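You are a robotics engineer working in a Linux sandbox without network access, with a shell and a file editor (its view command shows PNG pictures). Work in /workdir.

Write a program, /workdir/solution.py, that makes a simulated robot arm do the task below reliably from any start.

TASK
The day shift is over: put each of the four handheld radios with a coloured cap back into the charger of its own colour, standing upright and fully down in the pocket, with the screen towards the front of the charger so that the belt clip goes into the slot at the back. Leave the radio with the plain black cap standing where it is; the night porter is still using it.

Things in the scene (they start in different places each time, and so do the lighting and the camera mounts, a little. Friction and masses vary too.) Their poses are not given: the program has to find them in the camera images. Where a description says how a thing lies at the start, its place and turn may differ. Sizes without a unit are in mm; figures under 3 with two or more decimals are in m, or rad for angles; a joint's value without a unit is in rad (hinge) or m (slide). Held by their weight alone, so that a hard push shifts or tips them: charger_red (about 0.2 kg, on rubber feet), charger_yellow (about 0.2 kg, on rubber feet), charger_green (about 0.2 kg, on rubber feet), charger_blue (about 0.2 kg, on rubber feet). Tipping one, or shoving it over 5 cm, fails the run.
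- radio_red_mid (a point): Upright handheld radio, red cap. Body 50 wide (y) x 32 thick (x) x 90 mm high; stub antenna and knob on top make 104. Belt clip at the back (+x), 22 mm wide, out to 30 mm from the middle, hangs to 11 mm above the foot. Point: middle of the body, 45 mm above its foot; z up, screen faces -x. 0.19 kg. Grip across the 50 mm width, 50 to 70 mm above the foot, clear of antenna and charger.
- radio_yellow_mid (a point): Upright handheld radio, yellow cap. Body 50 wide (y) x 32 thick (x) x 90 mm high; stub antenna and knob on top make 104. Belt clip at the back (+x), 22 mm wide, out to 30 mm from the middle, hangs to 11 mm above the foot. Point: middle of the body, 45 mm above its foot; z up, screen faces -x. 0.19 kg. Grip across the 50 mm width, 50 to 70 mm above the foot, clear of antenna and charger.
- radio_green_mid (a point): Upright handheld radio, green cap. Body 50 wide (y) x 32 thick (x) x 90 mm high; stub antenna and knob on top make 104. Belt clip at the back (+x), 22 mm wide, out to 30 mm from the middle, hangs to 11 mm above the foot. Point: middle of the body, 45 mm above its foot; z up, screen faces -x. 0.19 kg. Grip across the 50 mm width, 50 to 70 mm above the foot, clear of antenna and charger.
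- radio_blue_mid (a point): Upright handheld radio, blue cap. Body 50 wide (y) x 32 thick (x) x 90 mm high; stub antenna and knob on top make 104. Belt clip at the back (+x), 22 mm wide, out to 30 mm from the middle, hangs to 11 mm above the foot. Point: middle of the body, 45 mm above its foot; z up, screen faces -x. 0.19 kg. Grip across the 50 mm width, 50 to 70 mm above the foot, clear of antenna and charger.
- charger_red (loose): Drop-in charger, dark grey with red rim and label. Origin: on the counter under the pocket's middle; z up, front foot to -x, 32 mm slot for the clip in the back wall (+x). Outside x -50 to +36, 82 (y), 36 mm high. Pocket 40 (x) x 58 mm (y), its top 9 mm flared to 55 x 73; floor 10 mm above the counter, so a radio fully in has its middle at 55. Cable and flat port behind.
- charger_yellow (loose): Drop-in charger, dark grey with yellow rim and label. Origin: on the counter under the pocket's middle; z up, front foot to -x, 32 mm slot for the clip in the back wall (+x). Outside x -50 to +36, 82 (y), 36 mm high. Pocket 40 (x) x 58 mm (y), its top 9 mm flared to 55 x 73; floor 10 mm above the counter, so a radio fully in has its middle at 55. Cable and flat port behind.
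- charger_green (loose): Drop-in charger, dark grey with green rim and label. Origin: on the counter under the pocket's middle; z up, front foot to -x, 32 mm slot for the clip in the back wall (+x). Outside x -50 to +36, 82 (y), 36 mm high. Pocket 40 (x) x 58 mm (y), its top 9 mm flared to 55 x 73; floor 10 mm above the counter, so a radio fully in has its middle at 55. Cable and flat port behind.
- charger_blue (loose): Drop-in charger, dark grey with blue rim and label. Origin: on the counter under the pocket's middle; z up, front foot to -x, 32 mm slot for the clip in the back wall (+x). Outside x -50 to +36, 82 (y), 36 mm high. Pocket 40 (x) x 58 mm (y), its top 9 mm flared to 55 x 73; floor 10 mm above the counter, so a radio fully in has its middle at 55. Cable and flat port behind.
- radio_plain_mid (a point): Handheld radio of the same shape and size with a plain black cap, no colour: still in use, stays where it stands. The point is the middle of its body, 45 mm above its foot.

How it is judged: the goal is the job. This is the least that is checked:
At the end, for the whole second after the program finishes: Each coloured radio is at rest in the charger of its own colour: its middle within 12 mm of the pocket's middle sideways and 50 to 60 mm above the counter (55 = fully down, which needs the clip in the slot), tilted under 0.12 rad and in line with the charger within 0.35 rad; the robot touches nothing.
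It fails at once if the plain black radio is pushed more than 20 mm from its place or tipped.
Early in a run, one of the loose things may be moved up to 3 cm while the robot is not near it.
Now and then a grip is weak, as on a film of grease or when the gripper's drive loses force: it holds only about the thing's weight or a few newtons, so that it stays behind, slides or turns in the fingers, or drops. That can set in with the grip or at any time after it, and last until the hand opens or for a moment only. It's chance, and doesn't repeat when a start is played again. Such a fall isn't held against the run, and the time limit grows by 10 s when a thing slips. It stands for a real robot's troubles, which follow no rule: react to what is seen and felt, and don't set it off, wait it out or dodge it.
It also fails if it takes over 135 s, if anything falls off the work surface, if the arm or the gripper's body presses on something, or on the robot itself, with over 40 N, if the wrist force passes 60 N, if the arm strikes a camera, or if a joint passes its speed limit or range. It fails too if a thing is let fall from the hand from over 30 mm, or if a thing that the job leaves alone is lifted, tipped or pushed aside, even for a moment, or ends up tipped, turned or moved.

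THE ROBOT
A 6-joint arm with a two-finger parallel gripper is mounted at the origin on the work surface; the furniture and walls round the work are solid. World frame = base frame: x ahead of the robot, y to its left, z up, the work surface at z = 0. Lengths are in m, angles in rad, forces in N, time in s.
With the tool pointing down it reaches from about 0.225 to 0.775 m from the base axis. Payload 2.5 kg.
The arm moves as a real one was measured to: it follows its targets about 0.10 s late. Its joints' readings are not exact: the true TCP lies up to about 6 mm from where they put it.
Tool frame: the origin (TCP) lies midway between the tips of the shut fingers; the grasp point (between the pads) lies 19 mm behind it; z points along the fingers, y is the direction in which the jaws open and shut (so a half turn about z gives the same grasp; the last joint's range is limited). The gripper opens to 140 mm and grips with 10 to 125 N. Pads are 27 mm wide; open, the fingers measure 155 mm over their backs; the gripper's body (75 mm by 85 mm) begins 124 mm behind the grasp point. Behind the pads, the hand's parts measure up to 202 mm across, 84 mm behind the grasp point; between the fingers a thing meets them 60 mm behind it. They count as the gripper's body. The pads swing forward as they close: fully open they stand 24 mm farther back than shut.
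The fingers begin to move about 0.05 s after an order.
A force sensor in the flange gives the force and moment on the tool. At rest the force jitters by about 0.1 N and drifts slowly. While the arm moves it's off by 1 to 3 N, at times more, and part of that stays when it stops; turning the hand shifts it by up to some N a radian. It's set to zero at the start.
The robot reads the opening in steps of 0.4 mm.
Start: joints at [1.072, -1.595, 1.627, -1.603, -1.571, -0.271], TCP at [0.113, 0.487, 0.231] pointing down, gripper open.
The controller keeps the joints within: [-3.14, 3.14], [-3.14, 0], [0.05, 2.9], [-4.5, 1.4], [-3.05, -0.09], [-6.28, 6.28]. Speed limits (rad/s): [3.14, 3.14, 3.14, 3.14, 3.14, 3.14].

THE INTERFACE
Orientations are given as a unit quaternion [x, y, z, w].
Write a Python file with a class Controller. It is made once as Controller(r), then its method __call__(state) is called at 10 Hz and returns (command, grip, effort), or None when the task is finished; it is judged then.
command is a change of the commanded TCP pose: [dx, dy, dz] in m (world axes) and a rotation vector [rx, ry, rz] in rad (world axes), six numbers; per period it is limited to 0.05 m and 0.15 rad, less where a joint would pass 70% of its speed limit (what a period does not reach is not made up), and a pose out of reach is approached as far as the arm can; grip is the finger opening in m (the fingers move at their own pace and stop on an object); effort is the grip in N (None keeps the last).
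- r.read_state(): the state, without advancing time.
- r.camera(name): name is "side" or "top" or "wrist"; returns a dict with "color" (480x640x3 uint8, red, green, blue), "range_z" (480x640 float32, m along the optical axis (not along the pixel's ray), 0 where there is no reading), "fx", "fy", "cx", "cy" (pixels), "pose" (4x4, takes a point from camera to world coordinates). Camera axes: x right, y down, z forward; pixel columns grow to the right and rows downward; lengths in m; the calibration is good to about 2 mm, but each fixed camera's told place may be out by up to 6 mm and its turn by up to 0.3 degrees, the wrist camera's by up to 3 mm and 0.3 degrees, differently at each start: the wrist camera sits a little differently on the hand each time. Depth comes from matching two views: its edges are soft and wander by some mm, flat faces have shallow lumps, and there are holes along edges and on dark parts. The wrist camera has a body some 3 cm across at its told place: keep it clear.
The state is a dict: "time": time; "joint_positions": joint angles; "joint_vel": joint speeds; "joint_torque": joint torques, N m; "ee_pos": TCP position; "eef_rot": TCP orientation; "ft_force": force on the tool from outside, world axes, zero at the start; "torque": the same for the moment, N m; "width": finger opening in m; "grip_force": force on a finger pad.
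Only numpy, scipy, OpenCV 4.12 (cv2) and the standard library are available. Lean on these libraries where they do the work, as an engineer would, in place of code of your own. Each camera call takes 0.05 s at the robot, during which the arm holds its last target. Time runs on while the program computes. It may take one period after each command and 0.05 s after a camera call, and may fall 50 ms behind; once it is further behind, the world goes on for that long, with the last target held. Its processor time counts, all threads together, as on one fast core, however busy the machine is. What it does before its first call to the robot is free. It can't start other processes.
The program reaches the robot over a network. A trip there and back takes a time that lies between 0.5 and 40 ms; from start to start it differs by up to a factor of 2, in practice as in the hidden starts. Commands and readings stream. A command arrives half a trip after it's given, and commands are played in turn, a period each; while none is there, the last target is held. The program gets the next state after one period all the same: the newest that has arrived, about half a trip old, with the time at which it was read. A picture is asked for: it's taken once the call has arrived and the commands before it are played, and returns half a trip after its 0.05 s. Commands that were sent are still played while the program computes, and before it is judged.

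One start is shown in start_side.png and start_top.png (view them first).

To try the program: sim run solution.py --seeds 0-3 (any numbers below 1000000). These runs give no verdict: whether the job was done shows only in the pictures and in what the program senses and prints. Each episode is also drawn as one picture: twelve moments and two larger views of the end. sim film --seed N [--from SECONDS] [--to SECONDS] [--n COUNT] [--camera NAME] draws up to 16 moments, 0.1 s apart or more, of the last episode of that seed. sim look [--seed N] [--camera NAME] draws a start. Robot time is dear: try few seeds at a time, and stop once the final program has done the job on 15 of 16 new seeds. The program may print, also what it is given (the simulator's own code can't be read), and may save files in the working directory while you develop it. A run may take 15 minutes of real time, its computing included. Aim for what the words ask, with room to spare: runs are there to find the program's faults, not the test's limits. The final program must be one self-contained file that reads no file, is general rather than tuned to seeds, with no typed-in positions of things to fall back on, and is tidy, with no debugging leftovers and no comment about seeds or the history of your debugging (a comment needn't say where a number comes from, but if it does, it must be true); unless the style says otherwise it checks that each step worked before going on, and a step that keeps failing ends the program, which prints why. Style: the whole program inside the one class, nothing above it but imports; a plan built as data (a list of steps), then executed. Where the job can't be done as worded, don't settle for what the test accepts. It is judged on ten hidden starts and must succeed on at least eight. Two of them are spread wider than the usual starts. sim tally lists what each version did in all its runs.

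View /workdir/start_side.png

View /workdir/start_top.png

```bash
cd /workdir; ls -la; sim --help; nproc; python3 -V; python3 -c "import matplotlib"
```

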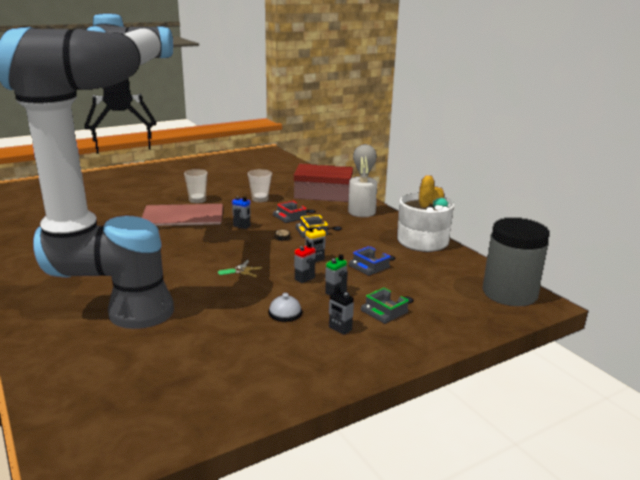

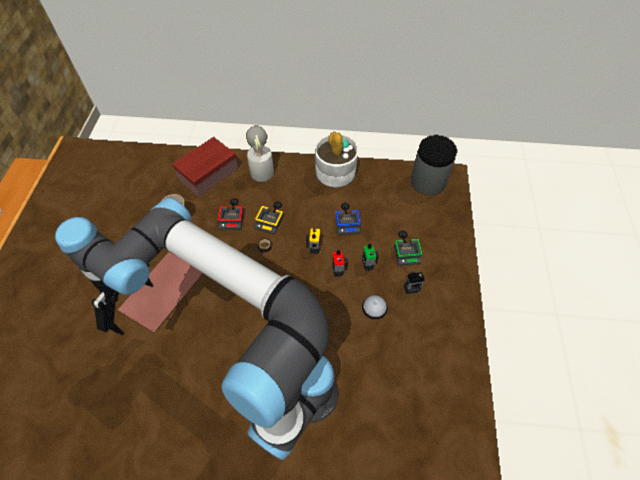

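```text
total 892
drwxr-xr-x  3 agent agent   4096 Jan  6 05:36 .
drwxr-xr-x 23 root  root    4096 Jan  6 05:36 ..
drwxr-xr-x  2 agent agent   4096 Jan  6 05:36 pics
-rw-r--r--  1 agent agent 391600 Jan  1  1970 start_side.png
-rw-r--r--  1 agent agent 504362 Jan  1  1970 start_top.png
usage: sim [-h] {run,look,film,tally} ...

positional arguments:
  {run,look,film,tally}

options:
  -h, --help            show this help message and exit
4
Python 3.13.15
Traceback (most recent call last):
  File "<string>", line 1, in <module>
    import matplotlib
ModuleNotFoundError: No module named 'matplotlib'
```

```bash
cd /workdir; sim run --help; sim look --help; sim film --help; sim tally; ls pics; for s in 1 2 3 4 5 6; do sim look --seed $s; done
```

```text
usage: sim run [-h] [--seeds SEEDS] [--film] program

positional arguments:
  program

options:
  -h, --help     show this help message and exit
  --seeds SEEDS
  --film
usage: sim look [-h] [--seed SEED] [--camera CAMERA]

options:
  -h, --help       show this help message and exit
  --seed SEED
  --camera CAMERA
usage: sim film [-h] [--seed SEED] [--from START] [--to STOP] [--n N]
                [--camera CAMERA]

options:
  -h, --help       show this help message and exit
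  --seed SEED
  --from START
  --to STOP
  --n N
  --camera CAMERA
no runs yet
picture: /workdir/pics/look_1.png
picture: /workdir/pics/look_2.png
picture: /workdir/pics/look_3.png
picture: /workdir/pics/look_4.png
picture: /workdir/pics/look_5.png
picture: /workdir/pics/look_6.png
```

```bash
cd /workdir; python3 -c "
import cv2,numpy as np
im=[cv2.imread(f'pics/look_{i}.png') for i in range(1,7)]
print(im[0].shape)
cv2.imwrite('m.png',np.vstack([np.hstack(im[i:i+2]) for i in (0,2,4)]))
"
```

View /workdir/m.png

```text
(480, 640, 3)
```

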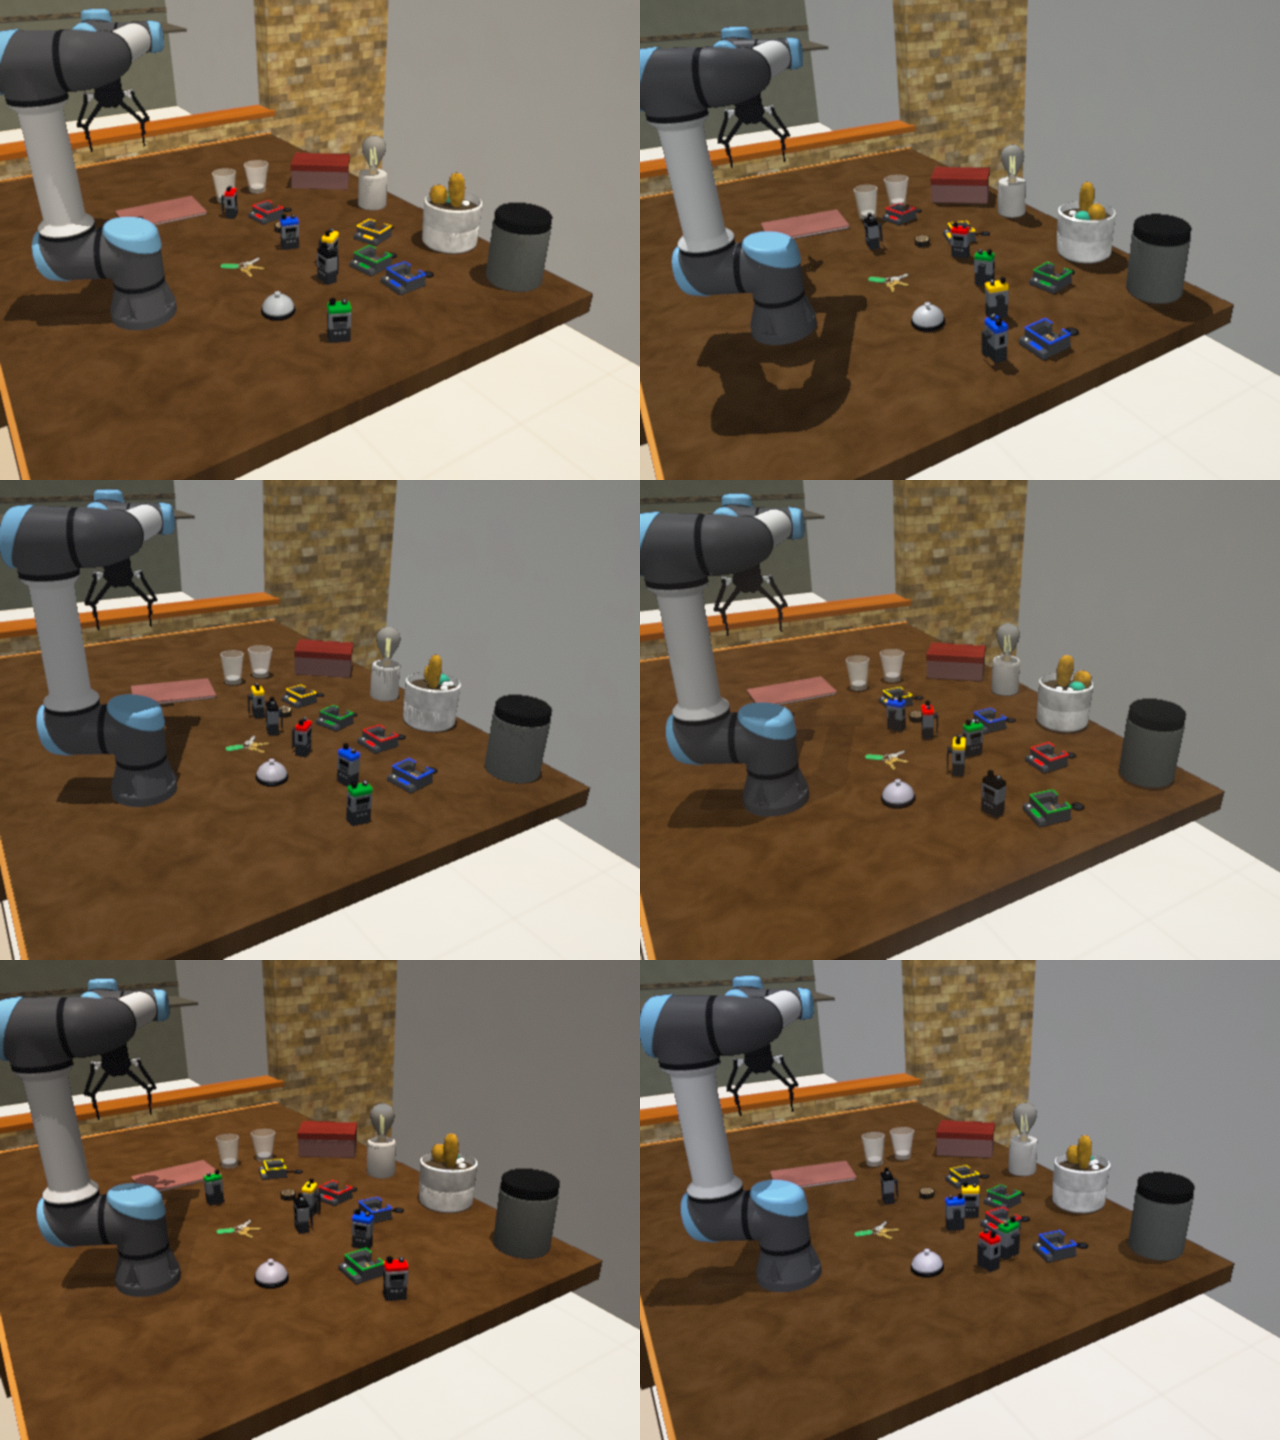

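```bash
cd /workdir; mkdir -p d; cat > ex1.py <<'E'
import numpy as np, pickle
from scipy.spatial.transform import Rotation as R
class Controller:
    def __init__(s,r):
        s.r=r; s.g=s.run(); s.log=[]
    def __call__(s,st):
        s.st=st; s.log.append(st)
        return next(s.g,None)
    def move(s,p,rot,v=0.03):
        p=np.array(p)
        while True:
            d=p-s.p; w=(rot*s.R.inv()).as_rotvec()
            n=max(np.linalg.norm(d)/v,np.linalg.norm(w)/0.12,1)
            s.p=s.p+d/n; s.R=R.from_rotvec(w/n)*s.R
            yield np.r_[d/n,w/n],0.14,None
            if n==1:break
        for i in range(6): yield np.zeros(6),0.14,None
    def run(s):
        s.p=np.array(s.st['ee_pos']); s.R=R.from_quat(s.st['eef_rot'])
        np.set_printoptions(precision=4,suppress=True)
        print(s.st); print(s.R.as_matrix())
        D={}
        for n in ('side','top','wrist'):
            D[n]=s.r.camera(n); print(n,{k:v for k,v in D[n].items() if k not in('color','range_z')})
        T=np.eye(4);T[:3,:3]=s.R.as_matrix();T[:3,3]=s.p
        print(np.linalg.inv(T)@D['wrist']['pose'])
        R0=s.R
        for i,(p,yaw) in enumerate([((.40,.25,.25),-1.3),((.42,0,.25),-1.3),((.40,-.25,.25),-1.3),((.40,-.25,.15),-1.3),((.42,0,.15),-1.3),((.42,.2,.15),-1.3)]):
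            yield from s.move(p,R.from_euler('z',yaw)*R0)
            D[f'w{i}']=s.r.camera('wrist'); D[f's{i}']=s.st
            print(s.st['time'],s.p-s.st['ee_pos'],s.st['joint_positions'],s.st['ft_force'])
        D['log']=s.log
        pickle.dump(D,open('d/ex1.pk','wb'))
E
sim run ex1.py --seeds 1; python3 -c "
import cv2,numpy as np,pickle
D=pickle.load(open('d/ex1.pk','rb'))
im=[D[f'w{i}']['color'][...,::-1] for i in range(6)]
cv2.imwrite('m.png',np.vstack([np.hstack(im[i:i+2]) for i in (0,2,4)]))
"
```

View /workdir/m.png

```text
seed 1: ran (10.58 s)
  peaks (forces smoothed over 0.04 s; joint_speed as a share of its limit): {'wrist_N': 3.38, 'joint_speed': 0.25}
  printed:
    {'time': 0.0, 'joint_positions': array([ 1.0717, -1.5945,  1.6272, -1.6035, -1.5708, -0.2713]), 'joint_vel': array([-0.0006,  0.0002, -0.0026, -0.0002,  0.0024,  0.0028]), 'joint_torque': array([  0.0327, -22.4875, -23.7092,  -2.6843,   0.0222,   0.0301]), 'ee_pos': array([0.1129, 0.4871, 0.2312]), 'eef_rot': array([ 0.7829,  0.6222,  0.    , -0.    ]), 'ft_force': array([0., 0., 0.]), 'torque': array([0.0107, 0.0071, 0.004 ]), 'grip_force': 0.0, 'width': 0.13986}
    [[ 0.2258  0.9742  0.    ]
     [ 0.9742 -0.2258  0.    ]
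     [ 0.      0.     -1.    ]]
    side {'fx': 604.6225738317896, 'fy': 604.6225738317896, 'cx': 318.579217609546, 'cy': 242.71736415378044, 'pose': array([[ 0.8438, -0.2473,  0.4763, -0.2929],
           [-0.5366, -0.3733,  0.7568, -1.2614],
           [-0.0094, -0.8941, -0.4477,  0.7892],
           [ 0.    ,  0.    ,  0.    ,  1.    ]])}
    top {'fx': 460.2434736208299, 'fy': 460.2434736208299, 'cx': 317.2426421165304, 'cy': 238.8751205575456, 'pose': array([[ 0.0549, -0.8365,  0.5452, -0.3656],
           [-0.9984, -0.0383,  0.0418, -0.0454],
           [-0.0141, -0.5466, -0.8373,  1.3592],
           [ 0.    ,  0.    ,  0.    ,  1.    ]])}
    wrist {'fx': 468.9277464873097, 'fy': 468.9277464873097, 'cx': 322.4016784452526, 'cy': 236.96862020701704, 'pose': array([[ 0.9741, -0.2202, -0.0504,  0.147 ],
           [-0.2259, -0.9496, -0.2173,  0.5548],
           [-0.    ,  0.2231, -0.9748,  0.4553],
           [ 0.    ,  0.    ,  0.    ,  1.    ]])}
    [[-0.0001 -0.9748 -0.2231  0.0737]
     [ 1.     -0.0001 -0.0001  0.0179]
     [ 0.     -0.2231  0.9748 -0.2241]
     [ 0.      0.      0.      1.    ]]
    2.0833 [ 0. -0. -0.] [ 0.2706 -1.6643  1.6446 -1.5511 -1.5708  0.2275] [-7.1775  0.5393 -0.0489]
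    3.65 [ 0. -0. -0.] [-0.3247 -1.7929  1.7513 -1.5292 -1.5708 -0.3677] [-6.9275  0.7078 -0.0827]
    5.2167 [ 0.  0. -0.] [-0.8467 -1.6643  1.6446 -1.5511 -1.5708 -0.8896] [-6.6838  0.6602  0.3607]
    6.2833 [ 0.  0. -0.] [-0.8467 -1.6379  1.8779 -1.8108 -1.5708 -0.8897] [-7.1396  0.3903  0.2452]
    7.85 [0. 0. 0.] [-0.3247 -1.7709  1.9912 -1.7911 -1.5708 -0.3677] [-7.1413 -0.1344  0.0561]
    9.2083 [0. 0. 0.] [ 0.1522 -1.6542  1.8929 -1.8094 -1.5708  0.1092] [-7.118  -0.2758  0.1365]
seed 1 drawn, picture: /workdir/pics/film_1_1.png
1 run
```

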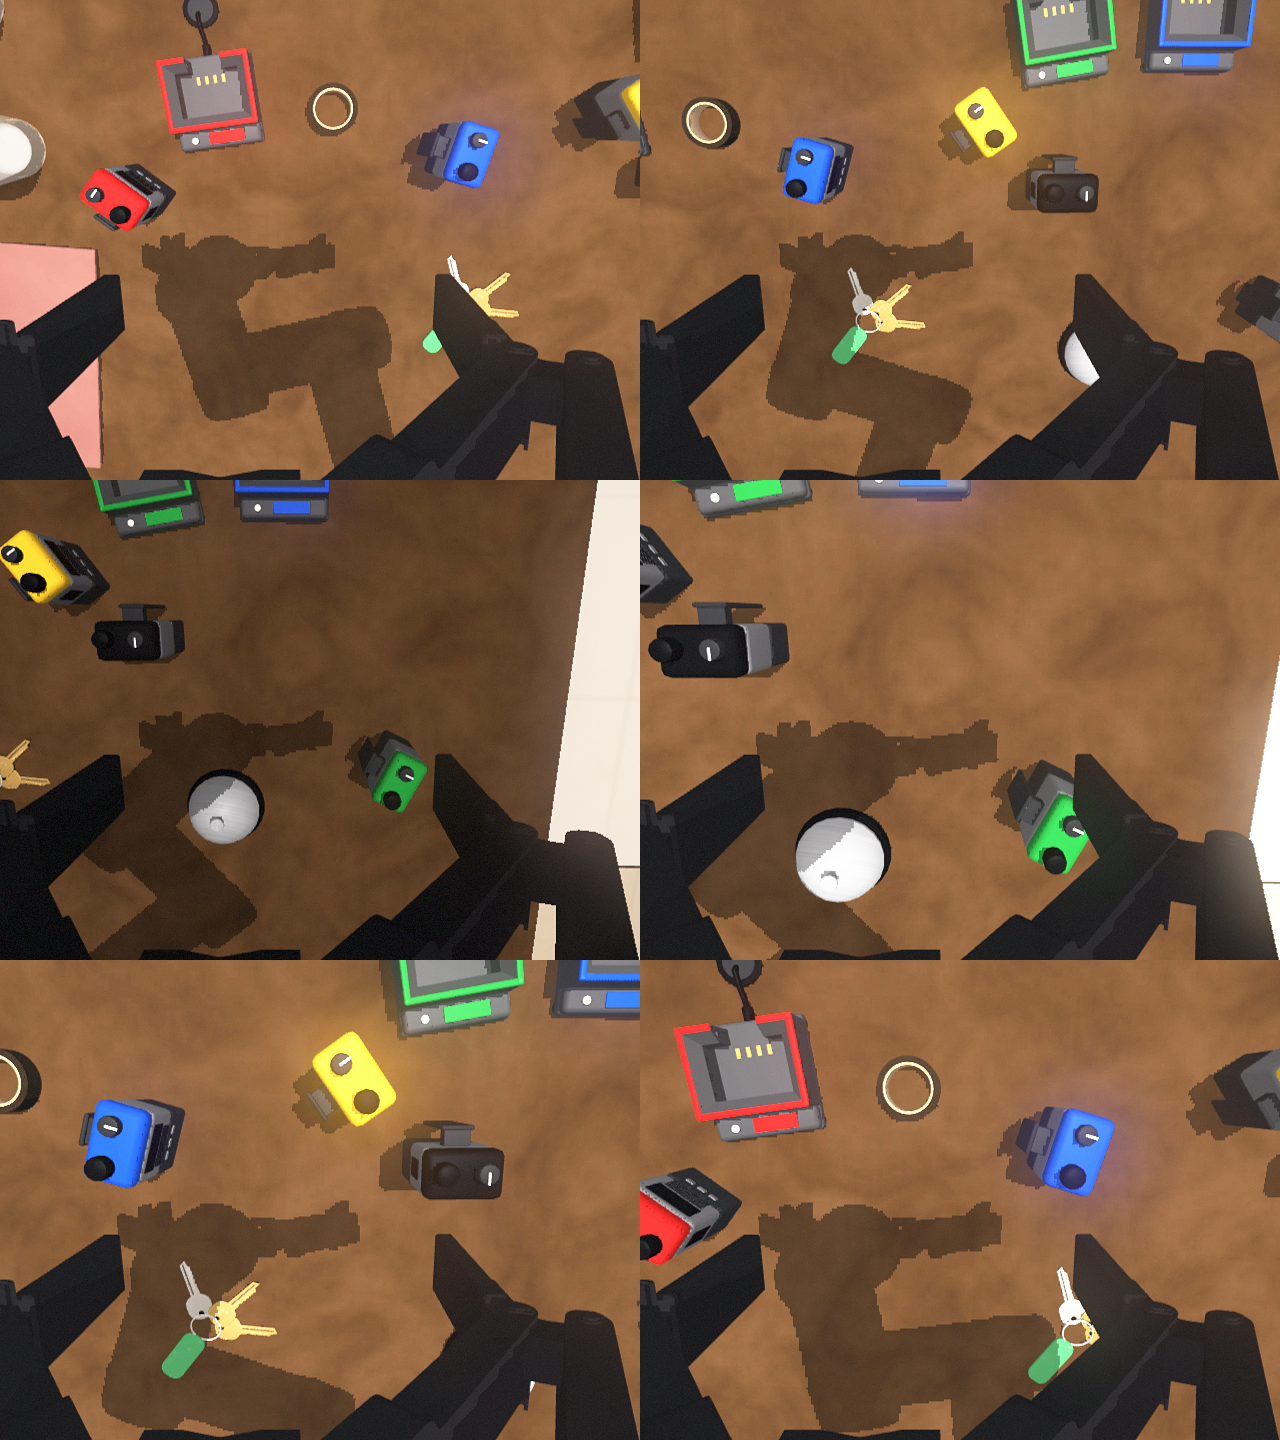

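```bash
cd /workdir; cat > u.py <<'E'
import cv2,numpy as np,pickle
np.set_printoptions(precision=4,suppress=True,linewidth=150)
def cloud(c):
    v,u=np.mgrid[:480,:640]; z=c['range_z']
    P=np.dstack([(u-c['cx'])/c['fx']*z,(v-c['cy'])/c['fy']*z,z])@c['pose'][:3,:3].T+c['pose'][:3,3]
    P[z==0]=np.nan
    return P
def hm(c):
    P=cloud(c); h=cv2.applyColorMap(np.clip(np.nan_to_num(P[...,2]+.01)/.125*255,0,255).astype('u1'),cv2.COLORMAP_TURBO); h[c['range_z']==0]=0
    return h
E
python3 -c "
from u import *
D=pickle.load(open('d/ex1.pk','rb'))
im=[hm(D[k]) for k in ('w0','w1','w4','w5','top')]+[D['top']['color'][...,::-1]]
cv2.imwrite('m.png',np.vstack([np.hstack(im[i:i+2]) for i in (0,2,4)]))
for k in ('w0','w1','w2','w3','w4','w5','top','side'):
  P=cloud(D[k]).reshape(-1,3); t=P[(abs(P[:,2])<.012)&(P[:,0]>.2)&(P[:,0]<.7)&(abs(P[:,1])<.4)]
  A=np.c_[t[:,:2]-t[:,:2].mean(0),np.ones(len(t))]; x=np.linalg.lstsq(A,t[:,2])[0]; print(k,x,(A@x-t[:,2]).std())
for s in D['log'][:40]: print(round(s['time'],3),s['ee_pos'],s['ft_force'],s['torque'])
"
```

View /workdir/m.png

```text
w0 [-0.0082  0.0048 -0.0032] 0.002332277928258195
w1 [-0.0035  0.0052 -0.0027] 0.002846934374198123
w2 [-0.0032  0.0112 -0.0024] 0.0021338740312139537
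w3 [-0.0039  0.0118 -0.0026] 0.001987873233578637
w4 [-0.0043  0.0051 -0.0026] 0.002714601317268314
w5 [-0.0081  0.0069 -0.0028] 0.0023389084179785058
top [0.0001 0.0038 0.0002] 0.004778586079687017
side [ 0.0024 -0.0028 -0.0012] 0.004455229766691315
0.0 [0.1129 0.4871 0.2312] [0. 0. 0.] [0.0107 0.0071 0.004 ]
0.283 [0.1165 0.4841 0.2313] [-2.6011  2.4632  0.0472] [0.3255 0.3936 0.0316]
0.383 [0.1354 0.4689 0.2326] [-2.1231 -0.3423 -0.0697] [0.0479 0.0751 0.0079]
0.483 [0.1581 0.4502 0.2342] [-0.8968  0.9344  0.4463] [0.0038 0.0248 0.0135]
0.583 [0.1813 0.4312 0.2357] [-1.5261  1.6167  0.5229] [-0.0049  0.0153  0.0178]
0.683 [0.2044 0.4121 0.2372] [-2.5168  0.0734 -1.1261] [0.003  0.0344 0.0104]
0.783 [0.2275 0.3931 0.2388] [-2.9461 -0.4961 -0.9456] [0.004  0.0148 0.0168]
0.883 [0.2505 0.374  0.2402] [-4.0876 -0.6926 -0.1369] [0.0013 0.0284 0.0121]
0.983 [0.2736 0.355  0.2418] [-3.7005 -1.0563 -0.0749] [0.0014 0.0259 0.0126]
1.083 [0.2967 0.3359 0.2433] [-5.8489 -0.4049  0.6081] [0.0074 0.0344 0.0013]
1.183 [0.3198 0.3168 0.2447] [-6.647  -0.6658 -0.6794] [ 0.0157  0.0291 -0.0022]
1.283 [0.3429 0.2978 0.2463] [-5.5593  0.3425  0.4402] [-0.0006  0.0437 -0.0012]
1.383 [0.3659 0.2787 0.2478] [-5.3347  0.7417  0.6263] [ 0.0098  0.0303 -0.0112]
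1.483 [0.387  0.2611 0.2491] [-4.7705 -0.7084  0.6376] [-0.1711 -0.1955 -0.0236]
1.583 [0.3978 0.2519 0.2497] [-5.9245 -0.2491 -0.5942] [-0.1671 -0.1657 -0.04  ]
1.683 [0.3998 0.2501 0.2499] [-7.0948  0.2084 -0.1404] [ 0.0072  0.0026 -0.0238]
1.783 [0.4  0.25 0.25] [-7.2342  0.3984 -0.1553] [ 0.0198  0.0345 -0.0101]
1.883 [0.4  0.25 0.25] [-7.4387  0.4351 -0.0508] [ 0.0089  0.0518 -0.0324]
1.983 [0.4  0.25 0.25] [-7.2665  0.3761 -0.0608] [ 0.0103  0.0384 -0.0144]
2.083 [0.4  0.25 0.25] [-7.1775  0.5393 -0.0489] [ 0.0271  0.0428 -0.0264]
2.25 [0.4004 0.2453 0.2499] [-6.1735  4.7104 -0.4587] [ 0.5231  0.0765 -0.017 ]
2.35 [0.4026 0.2211 0.2499] [-6.7148  1.6196  0.4264] [ 0.1071  0.0426 -0.017 ]
2.45 [0.4051 0.1918 0.25  ] [-6.9637 -0.2441  0.202 ] [ 0.036   0.0292 -0.0281]
2.55 [0.4075 0.1619 0.2501] [-6.8875  1.1024 -0.6686] [ 0.0299  0.0455 -0.0121]
2.65 [0.4099 0.132  0.2501] [-6.4886  1.0011  0.8377] [ 0.0204  0.0373 -0.019 ]
2.75 [0.4123 0.1021 0.2501] [-6.8134  0.3404  1.2649] [ 0.0275  0.0416 -0.0211]
2.85 [0.4147 0.0723 0.2501] [-6.3426  0.4752  0.1571] [ 0.0266  0.0341 -0.0189]
2.95 [0.4171 0.0424 0.2501] [-8.1297  0.1196  0.2802] [ 0.0311  0.0245 -0.0262]
3.05 [0.4191 0.0154 0.25  ] [-6.8019 -2.6263 -0.7007] [-0.2946  0.0019 -0.0126]
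3.15 [0.4199 0.0026 0.2499] [-6.4395 -0.7476  0.222 ] [-0.1985  0.0109 -0.0162]
3.25 [0.42   0.0001 0.2499] [-6.4423  0.6232 -0.2517] [-0.0021  0.0396 -0.0134]
3.35 [ 0.42 -0.    0.25] [-6.9316  0.3216  0.1331] [ 0.0438  0.0325 -0.0303]
3.45 [ 0.42 -0.    0.25] [-6.9852  0.9114  0.0284] [ 0.0354  0.0075 -0.011 ]
3.55 [ 0.42 -0.    0.25] [-6.6785  0.8396  0.0878] [ 0.0299  0.0393 -0.0227]
3.65 [0.42 0.   0.25] [-6.9275  0.7078 -0.0827] [ 0.0181  0.028  -0.0186]
3.817 [ 0.4197 -0.0046  0.2501] [-5.8555  4.3655 -0.3807] [ 0.5422 -0.0067 -0.0231]
3.917 [ 0.4181 -0.0287  0.2501] [-7.8926  1.7398 -1.2951] [ 0.1193  0.0201 -0.0076]
4.017 [ 0.4158 -0.0581  0.25  ] [-7.2034  1.1248 -0.7138] [ 0.0412  0.0194 -0.0101]
4.117 [ 0.4134 -0.088   0.25  ] [-6.2283  0.2548  0.7773] [ 0.0302  0.0264 -0.026 ]
4.217 [ 0.411  -0.1179  0.2501] [-6.6886  0.1176  0.0758] [ 0.0272  0.038  -0.0196]
```

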